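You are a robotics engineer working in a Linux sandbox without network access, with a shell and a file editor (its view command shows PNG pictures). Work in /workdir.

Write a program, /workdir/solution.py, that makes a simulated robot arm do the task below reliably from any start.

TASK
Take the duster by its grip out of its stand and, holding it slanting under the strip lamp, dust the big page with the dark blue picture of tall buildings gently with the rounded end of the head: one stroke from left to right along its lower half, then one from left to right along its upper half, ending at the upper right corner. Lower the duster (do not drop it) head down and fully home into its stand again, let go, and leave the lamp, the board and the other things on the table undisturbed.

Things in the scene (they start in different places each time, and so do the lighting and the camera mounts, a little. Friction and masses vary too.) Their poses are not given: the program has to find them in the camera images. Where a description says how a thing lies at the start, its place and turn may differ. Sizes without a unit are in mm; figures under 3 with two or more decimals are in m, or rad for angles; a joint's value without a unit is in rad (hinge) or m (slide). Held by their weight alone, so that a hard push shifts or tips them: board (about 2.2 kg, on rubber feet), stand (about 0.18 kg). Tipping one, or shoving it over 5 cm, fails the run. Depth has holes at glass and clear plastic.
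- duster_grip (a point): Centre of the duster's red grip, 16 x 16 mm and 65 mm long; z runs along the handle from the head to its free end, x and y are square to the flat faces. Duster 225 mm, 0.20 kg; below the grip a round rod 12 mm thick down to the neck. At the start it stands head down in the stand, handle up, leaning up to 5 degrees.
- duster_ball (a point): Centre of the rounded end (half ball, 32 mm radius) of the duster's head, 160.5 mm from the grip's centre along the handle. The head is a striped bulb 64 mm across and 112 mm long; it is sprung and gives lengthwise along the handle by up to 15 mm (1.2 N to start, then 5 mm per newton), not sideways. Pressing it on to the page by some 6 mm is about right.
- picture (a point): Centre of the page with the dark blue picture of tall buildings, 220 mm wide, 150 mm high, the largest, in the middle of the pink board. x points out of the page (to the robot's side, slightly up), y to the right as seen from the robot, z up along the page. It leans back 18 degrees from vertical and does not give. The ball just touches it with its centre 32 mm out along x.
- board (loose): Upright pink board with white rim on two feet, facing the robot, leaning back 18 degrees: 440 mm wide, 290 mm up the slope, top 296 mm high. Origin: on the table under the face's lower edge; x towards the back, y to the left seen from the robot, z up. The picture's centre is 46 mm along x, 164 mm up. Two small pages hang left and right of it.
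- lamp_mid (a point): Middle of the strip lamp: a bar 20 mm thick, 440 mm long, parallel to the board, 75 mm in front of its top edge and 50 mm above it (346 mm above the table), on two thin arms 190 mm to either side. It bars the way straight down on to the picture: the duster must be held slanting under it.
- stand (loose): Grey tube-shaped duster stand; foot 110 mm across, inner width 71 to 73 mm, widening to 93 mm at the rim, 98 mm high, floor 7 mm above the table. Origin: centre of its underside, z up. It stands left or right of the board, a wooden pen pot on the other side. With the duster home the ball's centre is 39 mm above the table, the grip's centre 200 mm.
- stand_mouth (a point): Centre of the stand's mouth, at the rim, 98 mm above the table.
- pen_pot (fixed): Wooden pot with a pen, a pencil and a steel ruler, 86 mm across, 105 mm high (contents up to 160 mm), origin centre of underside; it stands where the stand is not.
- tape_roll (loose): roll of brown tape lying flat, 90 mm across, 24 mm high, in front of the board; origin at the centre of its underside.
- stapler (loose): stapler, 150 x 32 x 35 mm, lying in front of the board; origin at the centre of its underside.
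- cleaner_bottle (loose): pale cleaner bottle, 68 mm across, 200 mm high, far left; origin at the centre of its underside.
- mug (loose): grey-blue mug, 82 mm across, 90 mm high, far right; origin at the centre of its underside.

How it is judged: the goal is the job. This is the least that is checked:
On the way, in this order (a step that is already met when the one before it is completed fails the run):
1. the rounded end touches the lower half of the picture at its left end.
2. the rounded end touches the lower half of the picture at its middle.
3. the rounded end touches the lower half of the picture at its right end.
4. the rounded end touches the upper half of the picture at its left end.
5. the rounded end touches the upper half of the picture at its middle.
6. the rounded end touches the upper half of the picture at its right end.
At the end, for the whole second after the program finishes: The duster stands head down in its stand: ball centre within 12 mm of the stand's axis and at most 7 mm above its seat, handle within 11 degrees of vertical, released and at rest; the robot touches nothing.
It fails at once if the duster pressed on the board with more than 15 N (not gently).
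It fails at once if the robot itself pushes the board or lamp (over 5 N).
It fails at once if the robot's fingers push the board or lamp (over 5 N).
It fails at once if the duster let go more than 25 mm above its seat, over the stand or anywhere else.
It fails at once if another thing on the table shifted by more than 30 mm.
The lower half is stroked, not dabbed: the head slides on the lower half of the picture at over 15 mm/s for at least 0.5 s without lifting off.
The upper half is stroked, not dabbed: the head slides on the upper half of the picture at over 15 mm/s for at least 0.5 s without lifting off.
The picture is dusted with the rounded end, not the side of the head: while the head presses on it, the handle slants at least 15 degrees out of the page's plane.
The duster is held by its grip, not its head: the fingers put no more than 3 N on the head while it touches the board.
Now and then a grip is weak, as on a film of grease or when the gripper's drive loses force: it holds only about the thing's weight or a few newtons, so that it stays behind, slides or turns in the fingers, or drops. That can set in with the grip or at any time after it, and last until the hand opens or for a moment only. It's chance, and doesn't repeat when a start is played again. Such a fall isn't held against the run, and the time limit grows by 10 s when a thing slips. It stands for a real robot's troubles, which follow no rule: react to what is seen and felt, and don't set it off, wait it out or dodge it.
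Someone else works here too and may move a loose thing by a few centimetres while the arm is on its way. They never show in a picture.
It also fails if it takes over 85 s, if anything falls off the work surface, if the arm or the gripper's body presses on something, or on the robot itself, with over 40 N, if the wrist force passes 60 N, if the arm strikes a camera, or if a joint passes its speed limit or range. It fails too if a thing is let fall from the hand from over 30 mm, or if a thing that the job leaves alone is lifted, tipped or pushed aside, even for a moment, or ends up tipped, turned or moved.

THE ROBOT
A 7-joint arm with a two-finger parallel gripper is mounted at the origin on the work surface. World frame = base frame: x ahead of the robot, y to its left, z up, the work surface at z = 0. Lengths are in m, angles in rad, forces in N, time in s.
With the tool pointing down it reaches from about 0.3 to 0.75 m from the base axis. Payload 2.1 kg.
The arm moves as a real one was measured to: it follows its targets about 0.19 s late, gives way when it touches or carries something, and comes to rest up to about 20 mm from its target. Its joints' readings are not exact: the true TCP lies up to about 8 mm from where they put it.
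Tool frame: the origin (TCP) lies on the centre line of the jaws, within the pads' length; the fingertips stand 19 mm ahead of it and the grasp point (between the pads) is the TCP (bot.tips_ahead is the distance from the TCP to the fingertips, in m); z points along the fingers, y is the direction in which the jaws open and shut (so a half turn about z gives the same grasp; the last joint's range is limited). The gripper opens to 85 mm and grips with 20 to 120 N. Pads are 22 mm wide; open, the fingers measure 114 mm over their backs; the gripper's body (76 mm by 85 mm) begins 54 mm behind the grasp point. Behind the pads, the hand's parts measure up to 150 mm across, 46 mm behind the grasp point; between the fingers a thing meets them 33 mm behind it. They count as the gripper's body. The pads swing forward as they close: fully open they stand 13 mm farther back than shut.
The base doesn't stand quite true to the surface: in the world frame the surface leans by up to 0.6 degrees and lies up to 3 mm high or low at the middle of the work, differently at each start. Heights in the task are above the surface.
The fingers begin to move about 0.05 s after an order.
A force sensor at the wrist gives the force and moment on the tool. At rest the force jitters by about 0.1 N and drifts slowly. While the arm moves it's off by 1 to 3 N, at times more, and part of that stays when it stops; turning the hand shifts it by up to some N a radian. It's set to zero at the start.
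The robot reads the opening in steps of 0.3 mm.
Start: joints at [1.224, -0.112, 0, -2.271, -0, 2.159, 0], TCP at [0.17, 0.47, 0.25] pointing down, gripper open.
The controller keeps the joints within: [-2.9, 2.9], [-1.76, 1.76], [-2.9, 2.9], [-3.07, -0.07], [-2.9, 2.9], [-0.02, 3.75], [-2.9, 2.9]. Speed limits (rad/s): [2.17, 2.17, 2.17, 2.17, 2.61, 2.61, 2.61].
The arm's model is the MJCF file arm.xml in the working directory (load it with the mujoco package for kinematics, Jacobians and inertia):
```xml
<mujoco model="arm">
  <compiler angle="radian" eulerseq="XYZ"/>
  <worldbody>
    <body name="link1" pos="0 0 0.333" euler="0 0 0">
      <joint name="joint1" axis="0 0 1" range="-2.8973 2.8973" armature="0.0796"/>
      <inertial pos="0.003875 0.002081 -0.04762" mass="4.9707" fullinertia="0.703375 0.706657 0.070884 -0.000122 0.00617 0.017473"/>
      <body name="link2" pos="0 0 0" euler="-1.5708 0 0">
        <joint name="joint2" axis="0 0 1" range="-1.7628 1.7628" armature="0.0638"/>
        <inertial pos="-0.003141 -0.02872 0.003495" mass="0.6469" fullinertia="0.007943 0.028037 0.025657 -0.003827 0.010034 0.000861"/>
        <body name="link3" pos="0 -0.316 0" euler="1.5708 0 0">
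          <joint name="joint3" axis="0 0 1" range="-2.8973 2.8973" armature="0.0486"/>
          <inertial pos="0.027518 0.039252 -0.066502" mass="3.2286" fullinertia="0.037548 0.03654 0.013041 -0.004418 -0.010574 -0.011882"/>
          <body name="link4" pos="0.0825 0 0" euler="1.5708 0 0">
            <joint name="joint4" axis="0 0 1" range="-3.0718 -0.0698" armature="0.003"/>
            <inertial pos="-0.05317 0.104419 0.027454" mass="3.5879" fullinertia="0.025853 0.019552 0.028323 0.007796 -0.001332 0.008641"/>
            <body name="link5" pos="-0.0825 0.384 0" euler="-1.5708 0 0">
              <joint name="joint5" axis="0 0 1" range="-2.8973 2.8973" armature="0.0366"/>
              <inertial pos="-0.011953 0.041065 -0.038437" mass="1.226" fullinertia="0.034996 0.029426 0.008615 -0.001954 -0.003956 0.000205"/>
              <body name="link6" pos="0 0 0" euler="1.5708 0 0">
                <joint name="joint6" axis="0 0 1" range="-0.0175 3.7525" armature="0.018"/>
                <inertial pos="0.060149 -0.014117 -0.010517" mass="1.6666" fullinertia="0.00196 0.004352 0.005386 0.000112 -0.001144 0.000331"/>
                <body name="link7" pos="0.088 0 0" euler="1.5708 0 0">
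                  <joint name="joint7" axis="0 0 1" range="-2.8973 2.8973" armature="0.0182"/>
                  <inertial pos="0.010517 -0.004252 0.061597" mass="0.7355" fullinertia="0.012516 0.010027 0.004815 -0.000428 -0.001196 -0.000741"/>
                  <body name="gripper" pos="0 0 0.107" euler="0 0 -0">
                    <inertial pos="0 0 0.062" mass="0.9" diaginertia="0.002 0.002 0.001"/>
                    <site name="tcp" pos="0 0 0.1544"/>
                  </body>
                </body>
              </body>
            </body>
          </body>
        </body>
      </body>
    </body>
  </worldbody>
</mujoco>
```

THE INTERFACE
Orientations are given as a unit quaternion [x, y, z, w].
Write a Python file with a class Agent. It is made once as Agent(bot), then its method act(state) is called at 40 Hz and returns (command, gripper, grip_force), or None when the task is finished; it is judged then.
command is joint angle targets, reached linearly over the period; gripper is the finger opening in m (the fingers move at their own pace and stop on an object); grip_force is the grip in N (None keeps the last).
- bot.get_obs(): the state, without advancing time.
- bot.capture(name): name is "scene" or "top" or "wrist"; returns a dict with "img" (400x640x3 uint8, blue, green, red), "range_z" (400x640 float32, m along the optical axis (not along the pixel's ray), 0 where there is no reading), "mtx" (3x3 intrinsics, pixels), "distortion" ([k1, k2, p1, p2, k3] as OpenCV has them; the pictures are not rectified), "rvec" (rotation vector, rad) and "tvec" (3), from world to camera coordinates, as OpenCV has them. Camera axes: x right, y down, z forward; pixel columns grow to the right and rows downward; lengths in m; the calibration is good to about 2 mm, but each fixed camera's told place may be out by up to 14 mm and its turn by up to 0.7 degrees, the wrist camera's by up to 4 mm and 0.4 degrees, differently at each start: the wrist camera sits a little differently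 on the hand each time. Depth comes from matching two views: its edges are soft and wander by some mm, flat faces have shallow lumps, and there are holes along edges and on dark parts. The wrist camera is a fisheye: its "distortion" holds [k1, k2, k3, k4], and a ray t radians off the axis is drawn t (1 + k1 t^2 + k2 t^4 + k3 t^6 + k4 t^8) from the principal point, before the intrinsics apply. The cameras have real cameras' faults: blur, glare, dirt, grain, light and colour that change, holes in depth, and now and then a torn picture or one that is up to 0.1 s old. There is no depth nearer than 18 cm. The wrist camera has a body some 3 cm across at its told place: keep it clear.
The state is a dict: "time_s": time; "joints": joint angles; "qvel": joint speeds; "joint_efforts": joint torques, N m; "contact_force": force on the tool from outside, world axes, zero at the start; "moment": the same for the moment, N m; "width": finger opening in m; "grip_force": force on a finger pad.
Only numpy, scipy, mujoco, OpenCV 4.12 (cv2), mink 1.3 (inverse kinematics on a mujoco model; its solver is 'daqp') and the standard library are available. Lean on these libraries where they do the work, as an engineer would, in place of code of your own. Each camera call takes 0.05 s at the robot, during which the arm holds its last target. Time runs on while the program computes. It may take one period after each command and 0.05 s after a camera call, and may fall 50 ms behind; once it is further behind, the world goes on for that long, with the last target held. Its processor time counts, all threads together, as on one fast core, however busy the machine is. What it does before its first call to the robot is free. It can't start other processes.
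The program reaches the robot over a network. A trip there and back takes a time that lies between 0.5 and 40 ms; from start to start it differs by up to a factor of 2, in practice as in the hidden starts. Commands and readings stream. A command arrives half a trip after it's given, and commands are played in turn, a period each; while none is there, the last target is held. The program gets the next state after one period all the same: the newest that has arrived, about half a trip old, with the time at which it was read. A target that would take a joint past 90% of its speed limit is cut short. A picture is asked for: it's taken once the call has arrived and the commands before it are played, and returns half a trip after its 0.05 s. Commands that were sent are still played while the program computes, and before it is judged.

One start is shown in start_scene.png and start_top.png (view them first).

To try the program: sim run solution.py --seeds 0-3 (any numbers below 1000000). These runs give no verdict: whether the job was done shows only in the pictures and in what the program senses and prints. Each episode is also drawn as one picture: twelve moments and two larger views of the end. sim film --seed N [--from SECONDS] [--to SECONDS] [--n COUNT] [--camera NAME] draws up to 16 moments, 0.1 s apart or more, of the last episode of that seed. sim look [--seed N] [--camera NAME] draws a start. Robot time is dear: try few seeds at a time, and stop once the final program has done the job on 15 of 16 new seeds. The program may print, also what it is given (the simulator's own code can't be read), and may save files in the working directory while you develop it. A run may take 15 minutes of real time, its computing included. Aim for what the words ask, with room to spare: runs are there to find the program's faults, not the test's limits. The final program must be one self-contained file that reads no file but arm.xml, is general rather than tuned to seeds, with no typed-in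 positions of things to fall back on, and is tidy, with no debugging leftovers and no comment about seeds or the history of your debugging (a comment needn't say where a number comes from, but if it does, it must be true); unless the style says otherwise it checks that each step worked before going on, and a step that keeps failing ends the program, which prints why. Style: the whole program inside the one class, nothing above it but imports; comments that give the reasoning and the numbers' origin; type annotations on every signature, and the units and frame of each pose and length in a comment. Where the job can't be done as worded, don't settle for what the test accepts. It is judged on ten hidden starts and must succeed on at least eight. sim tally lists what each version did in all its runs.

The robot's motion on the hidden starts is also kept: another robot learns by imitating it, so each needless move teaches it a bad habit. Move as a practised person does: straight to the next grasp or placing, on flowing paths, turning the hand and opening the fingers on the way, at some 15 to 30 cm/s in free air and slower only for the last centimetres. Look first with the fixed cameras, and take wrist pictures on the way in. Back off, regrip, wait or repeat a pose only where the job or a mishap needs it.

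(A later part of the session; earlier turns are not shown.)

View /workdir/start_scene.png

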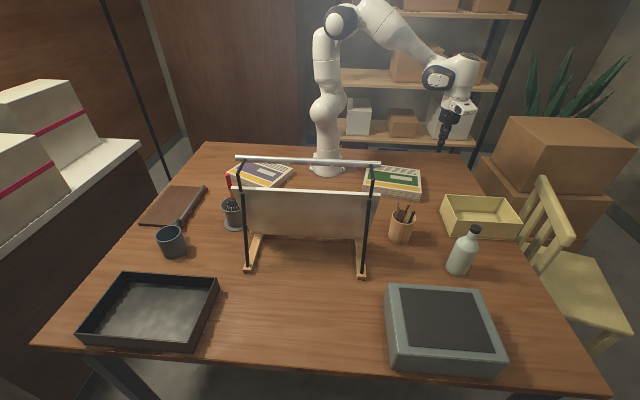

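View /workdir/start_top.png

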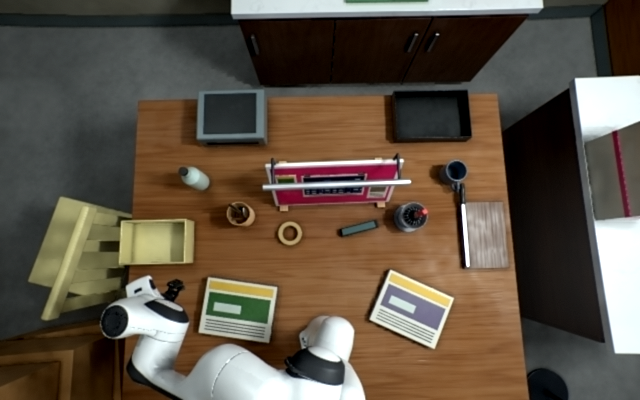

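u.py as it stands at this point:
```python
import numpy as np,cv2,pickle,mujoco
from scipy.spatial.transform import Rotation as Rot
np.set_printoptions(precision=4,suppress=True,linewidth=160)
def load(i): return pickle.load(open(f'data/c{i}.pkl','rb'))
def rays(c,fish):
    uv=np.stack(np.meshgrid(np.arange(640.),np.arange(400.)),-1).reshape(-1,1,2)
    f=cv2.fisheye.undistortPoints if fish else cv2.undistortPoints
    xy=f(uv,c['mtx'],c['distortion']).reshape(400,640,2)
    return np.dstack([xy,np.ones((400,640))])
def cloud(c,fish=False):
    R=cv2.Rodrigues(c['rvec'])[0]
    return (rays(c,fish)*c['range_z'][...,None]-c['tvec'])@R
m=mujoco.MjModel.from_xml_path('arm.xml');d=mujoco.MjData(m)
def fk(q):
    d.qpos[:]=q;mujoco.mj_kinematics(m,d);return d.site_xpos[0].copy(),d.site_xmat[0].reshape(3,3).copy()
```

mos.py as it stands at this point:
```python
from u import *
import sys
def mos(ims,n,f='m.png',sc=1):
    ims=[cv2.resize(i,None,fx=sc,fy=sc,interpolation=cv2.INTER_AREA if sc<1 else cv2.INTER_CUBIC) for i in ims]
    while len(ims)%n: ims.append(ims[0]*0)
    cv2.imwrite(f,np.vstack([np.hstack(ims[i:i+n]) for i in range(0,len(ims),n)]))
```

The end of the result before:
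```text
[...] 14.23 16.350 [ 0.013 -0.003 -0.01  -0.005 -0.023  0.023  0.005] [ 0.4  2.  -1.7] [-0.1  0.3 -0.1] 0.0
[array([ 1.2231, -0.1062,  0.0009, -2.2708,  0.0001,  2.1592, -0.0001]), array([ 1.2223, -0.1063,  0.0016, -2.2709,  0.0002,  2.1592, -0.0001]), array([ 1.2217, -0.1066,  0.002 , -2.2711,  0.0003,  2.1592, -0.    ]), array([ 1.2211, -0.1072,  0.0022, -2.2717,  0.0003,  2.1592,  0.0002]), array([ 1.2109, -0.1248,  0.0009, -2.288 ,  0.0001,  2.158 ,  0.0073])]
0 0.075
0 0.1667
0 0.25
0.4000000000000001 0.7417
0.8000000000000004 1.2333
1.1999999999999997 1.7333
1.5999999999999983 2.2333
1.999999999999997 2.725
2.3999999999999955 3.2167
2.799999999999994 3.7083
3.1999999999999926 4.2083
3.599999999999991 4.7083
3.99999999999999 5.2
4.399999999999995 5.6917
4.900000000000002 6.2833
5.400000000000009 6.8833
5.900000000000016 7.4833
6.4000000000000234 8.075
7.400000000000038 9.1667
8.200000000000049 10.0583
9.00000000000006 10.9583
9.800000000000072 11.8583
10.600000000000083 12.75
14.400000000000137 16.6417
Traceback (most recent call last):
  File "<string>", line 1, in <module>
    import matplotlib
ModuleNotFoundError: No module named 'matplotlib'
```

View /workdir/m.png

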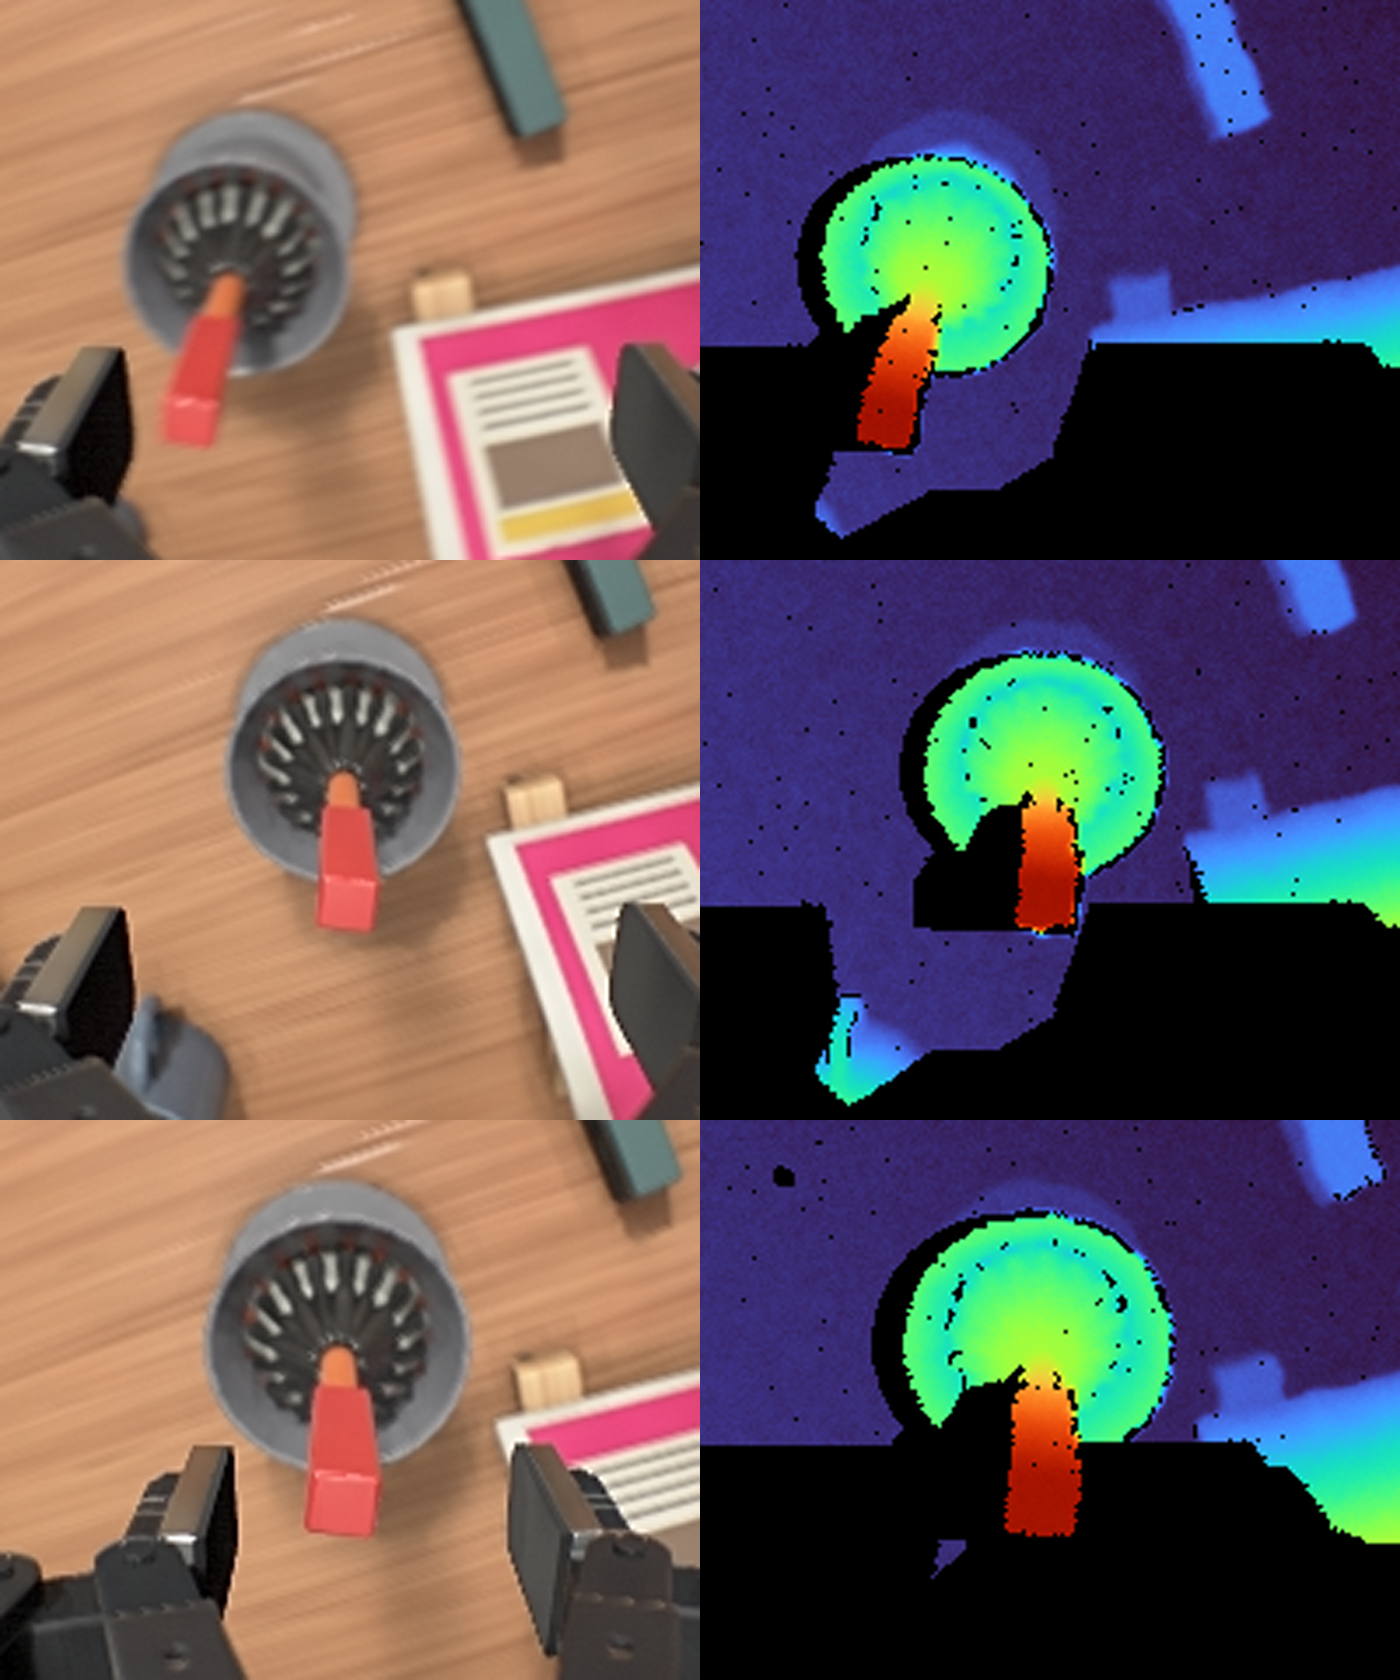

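```bash
cd /workdir; cat > idn.py <<'E'
from u import *
from scipy.optimize import least_squares
L,P=pickle.load(open('data/ex4.pkl','rb'))
t=np.array([l[0]['time_s'] for l in L]);q=np.array([l[0]['joints'] for l in L]);v=np.array([l[0]['qvel'] for l in L]);tau=np.array([l[0]['joint_efforts'] for l in L]);c=np.array([l[1] for l in L])
G=[];J=[];Ms=[]
for a,b in zip(q,v):
    d.qpos[:]=a;d.qvel[:]=0;mujoco.mj_forward(m,d);G.append(d.qfrc_bias.copy());j=np.zeros((6,7));mujoco.mj_jacSite(m,d,j[:3],j[3:],0);J.append(j)
G=np.array(G);J=np.array(J)
for i in list(range(0,len(L),20)): print(t[i],(tau-G)[i].round(2),(c-q)[i].round(3),v[i].round(2))
# static-balance fit: K e - D v - friction = M a
from scipy.signal import savgol_filter
good=np.array([i for i in range(6,len(t)-3) if t[i+2]-t[i-5]<.18])
acc=(v[good+1]-v[good-1])/.05
MA=[]
for k,i in enumerate(good):
    d.qpos[:]=q[i];d.qvel[:]=v[i];mujoco.mj_forward(m,d);r=np.zeros(7);mujoco.mj_mulM(m,d,r,acc[k]);MA.append(r+d.qfrc_bias-G[i])
MA=np.array(MA)
for lag in (1,2,3):
  def res(x):
    e=c[good-lag]-q[good];vv=v[good];Jg=J[good]
    K=np.einsum('nij,i,nik->njk',Jg,np.repeat(x[14:16],3),Jg)+np.diag(x[:7])
    D=np.einsum('nij,i,nik->njk',Jg,np.repeat(x[16:18],3),Jg)+np.diag(x[7:14])
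    r=np.einsum('njk,nk->nj',K,e)-np.einsum('njk,nk->nj',D,vv)-x[18:25]*np.sign(vv)-MA-x[25:32]
    return np.r_[(r*(abs(vv)>.02)).ravel(),(x[:7]-[40,30,50,25,35,25,10])*.5]
  x0=np.r_[40,30,50,25,35,25,10,4,6,5,5,3,2,1,400,15,37,2,np.ones(7)*.5,np.zeros(7)]
  s=least_squares(res,x0,loss='soft_l1',f_scale=.2);print(lag,s.cost,'\n',s.x[:7],s.x[7:14],s.x[14:18],'\n',s.x[18:25],s.x[25:])
E
python idn.py
```

```text
0.0 [-0.15 -0.64 -0.16  0.47 -0.    0.14 -0.03] [-0.001 -0.     0.001 -0.     0.    -0.    -0.   ] [-0. -0. -0.  0.  0. -0.  0.]
0.8417 [-1.1  -3.17 -0.2   0.44  0.1  -0.04  0.42] [-0.058 -0.102  0.003 -0.08  -0.001 -0.011  0.039] [-0.1  -0.07 -0.04 -0.09  0.   -0.   -0.  ]
1.4333 [-2.16 -2.11 -0.71 -0.23 -0.51 -0.89  0.55] [-0.207 -0.199  0.008 -0.117 -0.016 -0.075  0.047] [-0.44 -0.48 -0.01 -0.32  0.   -0.16  0.13]
2.0333 [-3.36 -1.1  -0.88  0.93 -0.98 -0.83 -0.37] [-0.282 -0.008  0.028  0.041 -0.006 -0.05  -0.04 ] [-0.86 -0.12 -0.   -0.   -0.03 -0.08  0.  ]
2.6333 [-1.37  0.26  1.02  1.92 -0.11 -0.8  -0.61] [-0.148  0.069  0.036  0.085  0.009 -0.041 -0.048] [-0.5   0.19  0.04  0.21 -0.   -0.01 -0.03]
3.3167 [ 0.99 -0.44  2.11  1.66  0.15 -0.49 -0.49] [-0.126  0.073  0.022  0.082  0.007 -0.024 -0.078] [-0.42  0.17 -0.    0.15  0.   -0.   -0.26]
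3.9083 [-1.17 -0.77  1.18  2.39  0.29  0.25 -0.55] [-0.113  0.109  0.031  0.126  0.014 -0.02  -0.056] [-0.26  0.3   0.    0.26  0.   -0.   -0.1 ]
4.5083 [-1.2  -1.    1.35  2.18  0.57 -0.28 -0.55] [-0.05   0.032  0.034  0.056  0.016 -0.028 -0.029] [-0.09  0.13  0.04  0.14  0.    0.   -0.  ]
5.1083 [-1.32 -0.65  1.25  2.12  0.61 -0.45 -0.5 ] [-0.032  0.009  0.026  0.03   0.016 -0.028 -0.027] [-0.  0.  0. -0.  0. -0.  0.]
5.7917 [-1.27 -0.65  1.29  2.09  0.62 -0.46 -0.51] [-0.032  0.01   0.026  0.029  0.016 -0.027 -0.027] [ 0. -0. -0.  0.  0. -0.  0.]
6.3833 [-1.02 -1.08  1.21  0.8   0.69  0.68 -0.38] [-0.025  0.021  0.024 -0.011  0.016  0.043 -0.019] [ 0.    0.12  0.01  0.    0.    0.07 -0.  ]
6.9833 [-0.61 -1.26  1.28  0.52  0.71  0.7  -0.3 ] [-0.022 -0.01   0.02  -0.008  0.016  0.016 -0.016] [ 0.    0.01  0.    0.   -0.    0.01 -0.  ]
7.5833 [-0.57 -1.09  1.29  0.45  0.69  0.66 -0.3 ] [-0.022 -0.01   0.02  -0.008  0.016  0.015 -0.016] [-0. -0. -0.  0.  0. -0. -0.]
8.175 [-0.58 -1.09  1.27  0.45  0.69  0.66 -0.3 ] [-0.022 -0.013  0.02  -0.01   0.016  0.015 -0.017] [ 0. -0.  0.  0. -0.  0. -0.]
8.675 [-2.04 -4.8  -0.26  0.39  0.48 -0.48 -0.57] [-0.063 -0.144  0.014 -0.095  0.014 -0.035 -0.068] [-0.1  -0.18 -0.   -0.13 -0.   -0.   -0.09]
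9.2667 [ 0.29  0.31  1.21 -0.54  0.43 -0.68 -0.5 ] [-0.053 -0.106  0.013 -0.059  0.012 -0.044 -0.062] [-0.16 -0.42 -0.01 -0.21  0.   -0.13 -0.16]
9.7667 [ 0.23 -2.29  1.9  -0.18  0.7   0.01 -0.53] [ 0.009 -0.13   0.025 -0.123  0.054  0.05  -0.023] [ 0.   -0.25  0.02 -0.22  0.13 -0.   -0.05]
10.3583 [ 1.71 -2.72  2.18 -0.48  0.71  0.64  0.5 ] [ 0.141 -0.234  0.021 -0.23   0.066  0.166  0.076] [ 0.35 -0.47  0.02 -0.55  0.26  0.45 -0.  ]
10.8583 [ 0.4  -0.59  0.62  0.26 -0.44  0.78  0.56] [ 0.195 -0.11   0.077 -0.156  0.003  0.225  0.193] [ 0.9  -0.56  0.12 -0.73 -0.    0.87  0.71]
11.4583 [-0.69 -1.75  1.49  0.93  0.5   0.87 -0.49] [-0.059 -0.028  0.351 -0.007  0.406  0.117 -0.152] [-0.56 -0.22  1.68 -0.    2.35  0.09 -1.03]
12.0583 [ 0.24 -0.38  0.47 -0.16  0.66  0.87 -0.44] [ 0.009  0.012  0.006 -0.005  0.024  0.034 -0.026] [ 0.02  0.08 -0.    0.    0.    0.07 -0.  ]
12.5583 [ 0.36 -0.15  0.5  -0.08  0.67  0.9  -0.45] [ 0.008  0.002  0.006 -0.005  0.023  0.026 -0.026] [-0. -0. -0. -0.  0.  0.  0.]
13.15 [ 0.04 -0.21  0.42 -0.25  0.67  0.84 -0.56] [-0.007 -0.005  0.005 -0.005  0.042  0.014 -0.056] [-0.   -0.    0.   -0.    0.04 -0.   -0.02]
13.65 [-1.96 -0.92 -0.81 -1.31  0.69 -0.54 -0.55] [-0.082 -0.038 -0.019 -0.005  0.071 -0.057 -0.147] [-0.18 -0.   -0.    0.    0.23 -0.   -0.36]
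14.15 [-1.34 -0.86 -0.83 -0.93  0.63 -0.54 -0.54] [-0.075 -0.004 -0.092 -0.005  0.029 -0.046 -0.176] [-0.26 -0.   -0.27 -0.    0.1  -0.12 -0.53]
14.65 [-1.07 -0.07 -0.62 -1.3  -1.1   0.69 -0.51] [ 0.014  0.062 -0.165 -0.005 -0.067  0.044 -0.118] [-0.03  0.19 -0.55 -0.   -0.05  0.   -0.51]
15.15 [ 0.68 -0.41 -0.05 -0.18 -1.02  0.75 -0.54] [ 0.081  0.033 -0.147 -0.005 -0.111  0.072 -0.014] [ 0.28  0.17 -0.62  0.   -0.43  0.24 -0.04]
15.65 [ 0.45 -0.3   0.02  0.15 -1.02  0.78 -0.22] [ 0.024  0.    -0.032 -0.005 -0.04   0.029  0.005] [ 0.08  0.03 -0.18  0.   -0.14  0.05  0.  ]
16.15 [ 0.49 -0.2  -0.26  0.16 -1.04  0.79 -0.17] [ 0.013 -0.003 -0.01  -0.005 -0.023  0.023  0.005] [-0.  0.  0.  0. -0.  0. -0.]
1 47.79270732193088 
 [13.6154 18.4823  6.3267 -1.4472  1.1919  6.6173  0.6815] [ 2.7371  5.039   1.4846 -0.8994  0.2749  1.4465  0.1353] [83.6883 -0.6386 18.7394 -0.1399] 
 [ 0.3101  0.3942  0.1613  0.22    0.0402  0.1726 -0.0039] [-0.0993 -0.4451  0.0513  0.2251  0.046  -0.0039 -0.0195]
2 45.62038216102373 
 [16.8232 22.1479  7.2189 -1.2246  1.4098 10.2253  0.8213] [ 3.1689  5.6727  1.6293 -0.7452  0.3167  1.9605  0.1574] [101.2295  -0.5503  19.8007  -0.1013] 
 [0.3738 0.4436 0.1661 0.2724 0.0419 0.2757 0.0012] [-0.1423 -0.5218  0.0756  0.2662  0.0461 -0.0106 -0.0187]
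3 43.03284877821928 
 [21.1338 26.8266  8.6348 -0.5684  1.7556 16.7873  0.9891] [ 3.6806  6.3739  1.8402 -0.4761  0.3753  2.7989  0.184 ] [125.7975  -0.2127  20.9271  -0.0113] 
 [0.4585 0.5092 0.1777 0.3527 0.0459 0.4586 0.0106] [-0.2018 -0.6249  0.1025  0.3244  0.0433 -0.0211 -0.0172]
```

```bash
cd /workdir; sed -i '/^for i in list(range(0,len(L),20))/d; /^for lag in/,$d' idn.py; cat >> idn.py <<'E'
for lag in (1,1.5,2,2.5,3):
  ci=np.array([np.interp(good-lag,np.arange(len(c)),c[:,j]) for j in range(7)]).T
  def res(x):
    e=ci-q[good];vv=v[good];Jg=J[good]
    K=np.einsum('nij,i,nik->njk',Jg,np.repeat(x[14:16],3),Jg)+np.diag(x[:7])
    D=np.einsum('nij,i,nik->njk',Jg,np.repeat(x[16:18],3),Jg)+np.diag(x[7:14])
    return (np.einsum('njk,nk->nj',K,e)-np.einsum('njk,nk->nj',D,vv)+x[18:25]-(tau-G)[good]).ravel()
  x0=np.r_[40,30,50,25,35,25,10,4,6,5,5,3,2,1,400,15,37,2,np.zeros(7)]
  s=least_squares(res,x0,loss='soft_l1',f_scale=.2);print(lag,s.cost,'\n',s.x[:7],s.x[7:14],s.x[14:18],'\n',s.x[18:25])
F=(tau-G)[good]-MA
for j in range(7):
    vv=v[good,j];k=abs(vv)>.03
    print(j,np.linalg.lstsq(np.c_[np.sign(vv),vv,vv*0+1][k],F[k,j],rcond=None)[0])
E
python idn.py
```

```text
1 152.2412539639827 
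 [16.8399 18.9818 14.9915  8.7407  2.5646 18.8441  3.2426] [3.0899 3.4648 2.5731 3.2267 0.4173 3.3333 0.324 ] [133.5716   4.6153  24.1533   2.0394] 
 [-0.3226 -0.3582  0.331   0.0787  0.4531  0.0842 -0.2065]
1.5 145.92767816231003 
 [19.2071 20.5937 16.2962 10.6781  2.72   20.2312  3.6056] [3.568  3.8405 2.7288 3.6912 0.438  3.4541 0.3806] [148.5679   4.8082  25.9248   1.9823] 
 [-0.2907 -0.3216  0.3221  0.0745  0.4509  0.07   -0.1988]
2 139.06837382864927 
 [21.9985 22.3699 17.7364 13.4378  2.915  21.3736  4.0368] [4.1027 4.2435 2.8839 4.3547 0.4622 3.4707 0.4469] [165.2942   5.1096  27.6359   1.9333] 
 [-0.2542 -0.2799  0.3123  0.0707  0.4478  0.0527 -0.1891]
2.5 131.51722269898806 
 [24.9234 24.3447 19.5243 16.4938  3.2701 22.2843  4.5922] [4.6062 4.6566 3.075  5.0685 0.5094 3.4008 0.5318] [182.7483   5.4566  28.9432   1.8721] 
 [-0.2151 -0.2347  0.3003  0.0643  0.442   0.0354 -0.1772]
3 123.56570831507318 
 [28.2806 26.5026 21.4852 19.6997  3.7891 22.9961  5.24  ] [5.1193 5.0811 3.2687 5.7998 0.5761 3.2751 0.6254] [201.3825   5.8892  30.0168   1.8079] 
 [-0.1723 -0.1857  0.2844  0.0528  0.4331  0.0185 -0.1631]
0 [ 0.915  -0.1588 -0.4287]
1 [ 1.0434 -0.2935 -1.2753]
2 [ 0.8814 -0.2168  0.3478]
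3 [ 1.0117 -0.2425  1.1442]
4 [ 0.8434 -0.0426 -0.1796]
5 [0.7417 0.0073 0.0473]
6 [ 0.5337  0.0013 -0.006 ]
```

```bash
cd /workdir; sed -i '/^for lag in/,$d' idn.py; cat >> idn.py <<'E'
from scipy.signal import lfilter
tt=np.arange(0,t[-1]+.3,.0025)
tk=np.c_[t,t+.0249].ravel();ck=np.stack([np.vstack([c[:1],c[:-1]]),c],1).reshape(-1,7)
o=np.argsort(tk,kind='stable');C=np.array([np.interp(tt,tk[o],ck[o,j]) for j in range(7)]).T
def res(x,show=False):
    a=np.exp(-.0025/abs(x[26]));Cf=lfilter([1-a],[1,-a],C-C[0],axis=0)+C[0]
    ci=np.array([np.interp(t[good]-x[25],tt,Cf[:,j]) for j in range(7)]).T
    e=ci-q[good];vv=v[good];Jg=J[good]
    K=np.einsum('nij,i,nik->njk',Jg,np.repeat(x[14:16],3),Jg)+np.diag(x[:7])
    D=np.einsum('nij,i,nik->njk',Jg,np.repeat(x[16:18],3),Jg)+np.diag(x[7:14])
    r=(np.einsum('njk,nk->nj',K,e)-np.einsum('njk,nk->nj',D,vv)+x[18:25]-(tau-G)[good])
    if show: print(r.std(0))
    return r.ravel()
x0=np.r_[40,30,50,25,35,25,10,4,6,5,5,3,2,1,400,15,37,2,np.zeros(7),.03,.05]
s=least_squares(res,x0,loss='soft_l1',f_scale=.2,x_scale=np.abs(x0)+.1);print(s.cost,'\n',s.x[:7],s.x[7:14],s.x[14:18],'\n',s.x[18:]);res(s.x,1)
E
python idn.py
```

```text
91.35089539937313 
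 [46.0761 43.3848 34.1817 28.0387 16.6443 26.1509 10.7729] [4.8599 5.7732 3.1525 5.562  1.4878 1.326  0.8678] [279.1287   6.7247  13.9778   0.9223] 
 [ 0.0664  0.0446  0.1012  0.0314  0.2521 -0.0512 -0.0759  0.0354  0.1156]
[0.3625 0.4368 0.7125 0.3923 0.5166 0.2823 0.169 ]
```

```bash
cd /workdir; sed -i 's/if t\[i+2\]-t\[i-5\]<.18/if t[i+2]-t[i-2]<.11 and not 10.8<t[i]<12/' idn.py; cat >> idn.py <<'E'
r=res(s.x).reshape(-1,7)
for k in range(0,len(good),12): print(t[good[k]],r[k].round(2),v[good[k]].round(2))
E
python idn.py
```

```text
59.48907857510494 
 [47.504  42.6666 42.1904 28.836  35.2453 24.9713 11.1569] [7.4585 8.0963 5.5687 7.3898 3.4875 2.4935 1.3941] [301.2248   8.2859  33.8332   1.3864] 
 [ 0.0734  0.0706  0.093   0.0067 -0.0147 -0.0587 -0.0616  0.0983  0.    ]
[0.3054 0.2518 0.34   0.3457 0.2016 0.2929 0.0695]
0.4 [ 0.2  -0.19  0.26  0.18 -0.    0.03 -0.05] [-0.    0.01  0.   -0.   -0.   -0.   -0.  ]
0.8917 [ 0.06  0.07  0.24 -0.72 -0.24 -0.62 -0.11] [-0.1  -0.08 -0.03 -0.09  0.    0.    0.01]
1.3833 [-0.85 -0.06 -0.79 -0.44 -0.17 -0.74 -0.01] [-0.38 -0.5  -0.06 -0.33  0.   -0.11  0.02]
1.8833 [-1.31 -0.04 -1.24  0.02 -0.14 -0.33  0.14] [-0.58 -0.3  -0.02 -0.11  0.   -0.12  0.  ]
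2.3833 [-0.88  0.04 -0.98 -0.05  0.07  0.08  0.07] [-0.42  0.04  0.    0.11  0.   -0.04 -0.04]
2.875 [-0.62 -0.03 -0.61 -0.27 -0.05 -0.03  0.04] [-0.23  0.14  0.    0.11  0.   -0.01 -0.07]
3.3667 [-0.55  0.11 -0.46 -0.03 -0.12  0.17  0.04] [-0.32  0.16  0.    0.13  0.   -0.   -0.18]
3.8583 [-0.46  0.06 -0.56  0.09  0.07  0.29  0.07] [-0.29  0.31  0.    0.27 -0.   -0.   -0.14]
4.3583 [-0.42  0.06 -0.49 -0.12  0.14  0.08  0.08] [-0.12  0.2   0.01  0.18  0.    0.   -0.04]
4.8583 [-0.05  0.1   0.02 -0.13  0.02 -0.02  0.03] [-0.01  0.01  0.01  0.01 -0.    0.    0.  ]
5.35 [-0.06  0.11  0.01 -0.11 -0.04 -0.01  0.04] [ 0. -0. -0. -0.  0.  0. -0.]
5.8417 [-0.01  0.08  0.07 -0.11 -0.   -0.01  0.02] [-0.  0. -0. -0. -0.  0. -0.]
6.1417 [ 0.01 -0.04  0.05  0.07  0.04  0.2   0.03] [-0.    0.05  0.01  0.   -0.   -0.   -0.  ]
6.6333 [ 0.08 -0.12  0.08  0.24  0.05  0.04  0.  ] [ 0.    0.1   0.01 -0.06  0.    0.15  0.  ]
7.1333 [ 0.11  0.02  0.15  0.09  0.06  0.   -0.01] [ 0.  0. -0. -0. -0.  0. -0.]
7.6333 [ 0.05  0.04  0.07  0.05  0.05  0.   -0.  ] [ 0.  0.  0. -0. -0. -0.  0.]
7.9333 [ 0.13  0.13  0.13 -0.    0.06 -0.02 -0.  ] [-0. -0. -0.  0.  0. -0. -0.]
8.425 [ 0.06  0.05  0.17 -0.27 -0.06 -0.22 -0.02] [ 0. -0. -0. -0. -0.  0. -0.]
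8.725 [ 0.32  0.58  0.38 -1.05 -0.19 -0.92  0.01] [-0.13 -0.24 -0.   -0.18  0.   -0.   -0.12]
9.025 [ 0.33  0.73  0.33 -0.76 -0.07 -0.79  0.03] [-0.23 -0.53 -0.   -0.27 -0.   -0.25 -0.23]
9.5167 [ 0.25  0.43  0.35 -0.62  0.02 -0.49  0.02] [-0.12 -0.23 -0.   -0.13  0.   -0.1  -0.14]
9.8167 [ 0.04  0.31 -0.32 -0.33  0.34 -0.21  0.08] [-0.   -0.26  0.05 -0.24  0.15  0.   -0.04]
10.3083 [ 0.2  -0.13 -0.36  0.04  0.49 -0.26 -0.  ] [ 0.27 -0.42  0.01 -0.48  0.23  0.39 -0.  ]
10.6083 [-0.1  -0.34 -0.29  0.84  0.19 -0.15 -0.1 ] [ 0.7  -0.68  0.11 -0.76  0.16  0.67  0.42]
12.1083 [ 0.03 -0.11 -0.21  0.3   0.09  0.06 -0.01] [ 0.01  0.06  0.    0.   -0.    0.05 -0.  ]
12.4083 [ 0.02 -0.17 -0.23  0.34  0.08  0.11 -0.02] [ 0.  0.  0. -0. -0. -0.  0.]
12.9 [ 0.02 -0.12 -0.22  0.25  0.08  0.04  0.01] [-0.  0.  0.  0. -0.  0. -0.]
13.2 [-0.23 -0.19 -0.19  0.14  0.08  0.08 -0.  ] [ 0.   -0.    0.   -0.    0.06 -0.   -0.05]
13.5 [-0.44 -0.49  0.   -0.07 -0.01  0.19 -0.07] [-0.07  0.    0.   -0.    0.19  0.   -0.24]
13.8 [-0.06 -0.7   0.2   0.13 -0.04  0.17 -0.07] [-0.25  0.   -0.07  0.    0.22 -0.11 -0.45]
14.1 [ 0.15 -0.45  0.21  0.29 -0.08  0.16 -0.07] [-0.27 -0.   -0.24 -0.    0.12 -0.13 -0.53]
14.4 [ 0.37  0.13  0.32  0.18 -0.18  0.07 -0.08] [-0.17  0.09 -0.41 -0.    0.   -0.01 -0.52]
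14.7 [-0.05  0.15 -0.07 -0.04 -0.1   0.32  0.05] [ 0.    0.2  -0.58 -0.   -0.14  0.04 -0.45]
15.0 [ 0.27  0.08 -0.09  0.1   0.05  0.01  0.12] [ 0.19  0.21 -0.65  0.   -0.39  0.23 -0.17]
15.3 [-0.12 -0.17 -0.08  0.17  0.11  0.06  0.1 ] [ 0.24  0.12 -0.51 -0.   -0.38  0.18 -0.01]
15.6 [-0.16 -0.13 -0.08  0.08  0.13  0.06  0.06] [ 0.1   0.04 -0.22  0.   -0.18  0.06 -0.  ]
15.9 [-0.1  -0.15 -0.11  0.08  0.11  0.07  0.05] [ 0.01  0.   -0.02  0.   -0.01  0.01 -0.  ]
16.2 [-0.06 -0.12 -0.11  0.04  0.11  0.05  0.04] [-0. -0.  0.  0. -0. -0.  0.]
```

```bash
cd /workdir; sed -i 's/mujoco.mj_jacSite(m,d,j\[:3\],j\[3:\],0)/mujoco.mj_jacBody(m,d,j[:3],j[3:],8)/; $d' idn.py; cat >> idn.py <<'E'
F=(tau-G)[good]-MA
for j in range(7):
    vv=v[good,j];k=abs(vv)>.03
    print(j,np.linalg.lstsq(np.c_[np.sign(vv),vv,vv*0+1][k],F[k,j],rcond=None)[0])
E
python idn.py
```

```text
12.672022499025859 
 [35.0799 27.2163 52.6878 24.3706 34.6553 24.8896  9.0939] [5.0397 6.2947 6.8643 5.7861 3.3616 2.6497 1.1182] [406.8976  14.8945  44.445    2.2785] 
 [-0.002   0.1781  0.0673 -0.0806  0.01   -0.038  -0.0287  0.1032 -0.0002]
[0.2312 0.1033 0.1249 0.0904 0.0373 0.0419 0.0333]
0 [ 0.9227 -0.2264 -0.4098]
1 [ 1.2066 -0.788  -1.3828]
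2 [ 0.852  -0.0489  0.39  ]
3 [ 1.0253 -0.314   1.1258]
4 [ 0.8467 -0.0635 -0.1794]
5 [0.7337 0.0134 0.0301]
6 [ 0.5314  0.0224 -0.003 ]
```

```bash
cd /workdir; cat > t2.py <<'E'
from mos import *
from scipy.optimize import least_squares
L,P=pickle.load(open('data/ex4.pkl','rb'))
c0=np.array([.44,-.29])
prof=np.full((750,400,3),255,'u1')
for k in range(5,24):
    c=P[k];X=cloud(c,True)[c['range_z']>0]
    X=X[np.linalg.norm(X[:,:2]-c0,axis=1)<.11]
    T=X[(abs(X[:,2])<.012)&(np.linalg.norm(X[:,:2]-c0,axis=1)>.08)]
    if len(T)<10: continue
    z0=np.median(T[:,2]);X[:,2]-=z0
    R=X[(X[:,2]>.088)&(X[:,2]<.1)&(np.linalg.norm(X[:,:2]-c0,axis=1)<.075)]
    if len(R)<10: continue
    s=least_squares(lambda x:np.linalg.norm(R[:,:2]-x,axis=1)-.046,np.median(R[:,:2],0),loss='cauchy',f_scale=.002)
    G=X[X[:,2]>.215]
    print(k,round(z0,4),s.x,len(R),np.median(G,0) if len(G) else '',G[:,2].max() if len(G) else '',abs(c['obs']['qvel']).max().round(2))
    if k in(13,17,23):
        for p in X:
            cv2.circle(prof,(int(np.linalg.norm(p[:2]-s.x)*3000),int(730-p[2]*3000)),0,{13:(255,0,0),17:(0,0,255),23:(0,160,0)}[k],-1)
for z in range(0,240,20): cv2.line(prof,(0,730-z*3),(400,730-z*3),(200,200,200));cv2.line(prof,(z*3//2,0),(z*3//2,750),(200,200,200))
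# board rectified
out=[]
for k in (13,21,22,23):
    c=P[k];X=cloud(c,True);h=cv2.cvtColor(c['img'],cv2.COLOR_BGR2HSV)
    mk=(h[...,0]>155)&(h[...,0]<176)&(h[...,1]>120)&(c['range_z']>0)&(X[...,0]>.5)&(X[...,0]<.7)
    Q=X[mk]
    for _ in range(4):
        cen=Q.mean(0);n=np.linalg.svd(Q-cen,full_matrices=False)[2][2];n*=-np.sign(n[0]);r=(Q-cen)@n;Q=Q[abs(r)<2.5*r.std()]
    u=np.cross([0,0,1],n);u/=np.linalg.norm(u);w=np.cross(n,u)
    o=cen+u*((np.array([.6,-.03,0])-cen)@u);o=o+w*(.164-o[2])/w[2]
    print(k,n,np.degrees(np.arcsin(n[2])),o,r.std())
    a,b=np.meshgrid(np.arange(-260,260)*1e-3,np.arange(170,-170,-1)*1e-3)
    W=o+a[...,None]*u+b[...,None]*w
    uv=cv2.fisheye.projectPoints(W.reshape(-1,1,3),c['rvec'],c['tvec'],c['mtx'],c['distortion'])[0].reshape(340,520,2).astype('f4')
    im=cv2.remap(c['img'],uv,None,cv2.INTER_LINEAR);e=cv2.remap(((X-o)@n).astype('f4'),uv,None,cv2.INTER_NEAREST)
    out+=[im,cv2.applyColorMap(np.clip(e/.005*127+127,0,255).astype('u1'),cv2.COLORMAP_TURBO)]
mos(out,2);cv2.imwrite('m2.png',cv2.resize(prof,None,fx=1.6,fy=1.6))
E
python t2.py
```

View /workdir/m.png

View /workdir/m2.png

```text
5 0.0045 [ 0.4912 -0.2999] 323   1.09
6 0.0083 [ 0.4754 -0.2987] 502 [ 0.467  -0.292   0.2262] 0.23280847227726087 1.0
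7 0.0091 [ 0.4805 -0.3166] 660 [ 0.4638 -0.2957  0.2256] 0.23347312147410457 0.47
8 0.0087 [ 0.4691 -0.3027] 639 [ 0.4612 -0.2962  0.2272] 0.23374451391391024 0.51
9 0.0079 [ 0.4809 -0.3126] 724   0.57
10 0.0067 [ 0.4739 -0.3191] 1174 [ 0.455  -0.303   0.2311] 0.23397948690003814 0.34
11 0.0061 [ 0.4588 -0.3084] 1252 [ 0.4533 -0.3045  0.2308] 0.23333292366961675 0.06
12 0.0059 [ 0.4587 -0.3084] 1225 [ 0.4531 -0.3047  0.2309] 0.23363605344280552 0.0
13 0.006 [ 0.4587 -0.3084] 1243 [ 0.4532 -0.305   0.2311] 0.23351255265832302 0.0
14 0.0059 [ 0.4589 -0.3087] 1265 [ 0.4539 -0.3044  0.2312] 0.23340073787838986 0.11
15 0.0055 [ 0.4583 -0.3082] 1524 [ 0.4534 -0.3037  0.2315] 0.23350977563370648 0.05
16 0.0055 [ 0.4587 -0.308 ] 1484 [ 0.4534 -0.3037  0.2315] 0.2337571173011338 0.0
17 0.0055 [ 0.4585 -0.308 ] 1502 [ 0.4535 -0.3039  0.2315] 0.23349056143835642 0.0
18 0.0062 [ 0.4589 -0.307 ] 606   0.52
20 0.0108 [ 0.4646 -0.3028] 891 [ 0.4585 -0.2967  0.2273] 0.23537321250485524 0.88
23 0.0097 [ 0.4739 -0.3187] 1232 [ 0.4542 -0.2989  0.2261] 0.23493687494020773 0.0
13 [-0.9498  0.0796  0.3025] 17.60612732254554 [ 0.5954 -0.0296  0.164 ] 0.0009165596337201132
21 [-0.9506  0.087   0.2981] 17.341705712221565 [ 0.6018 -0.0302  0.164 ] 0.0008557241287013399
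22 [-0.9505  0.0871  0.2982] 17.35001530265857 [ 0.6019 -0.0302  0.164 ] 0.0008488778220751632
23 [-0.9486  0.094   0.3023] 17.596208264518825 [ 0.6006 -0.0301  0.164 ] 0.0008214842149574247
```

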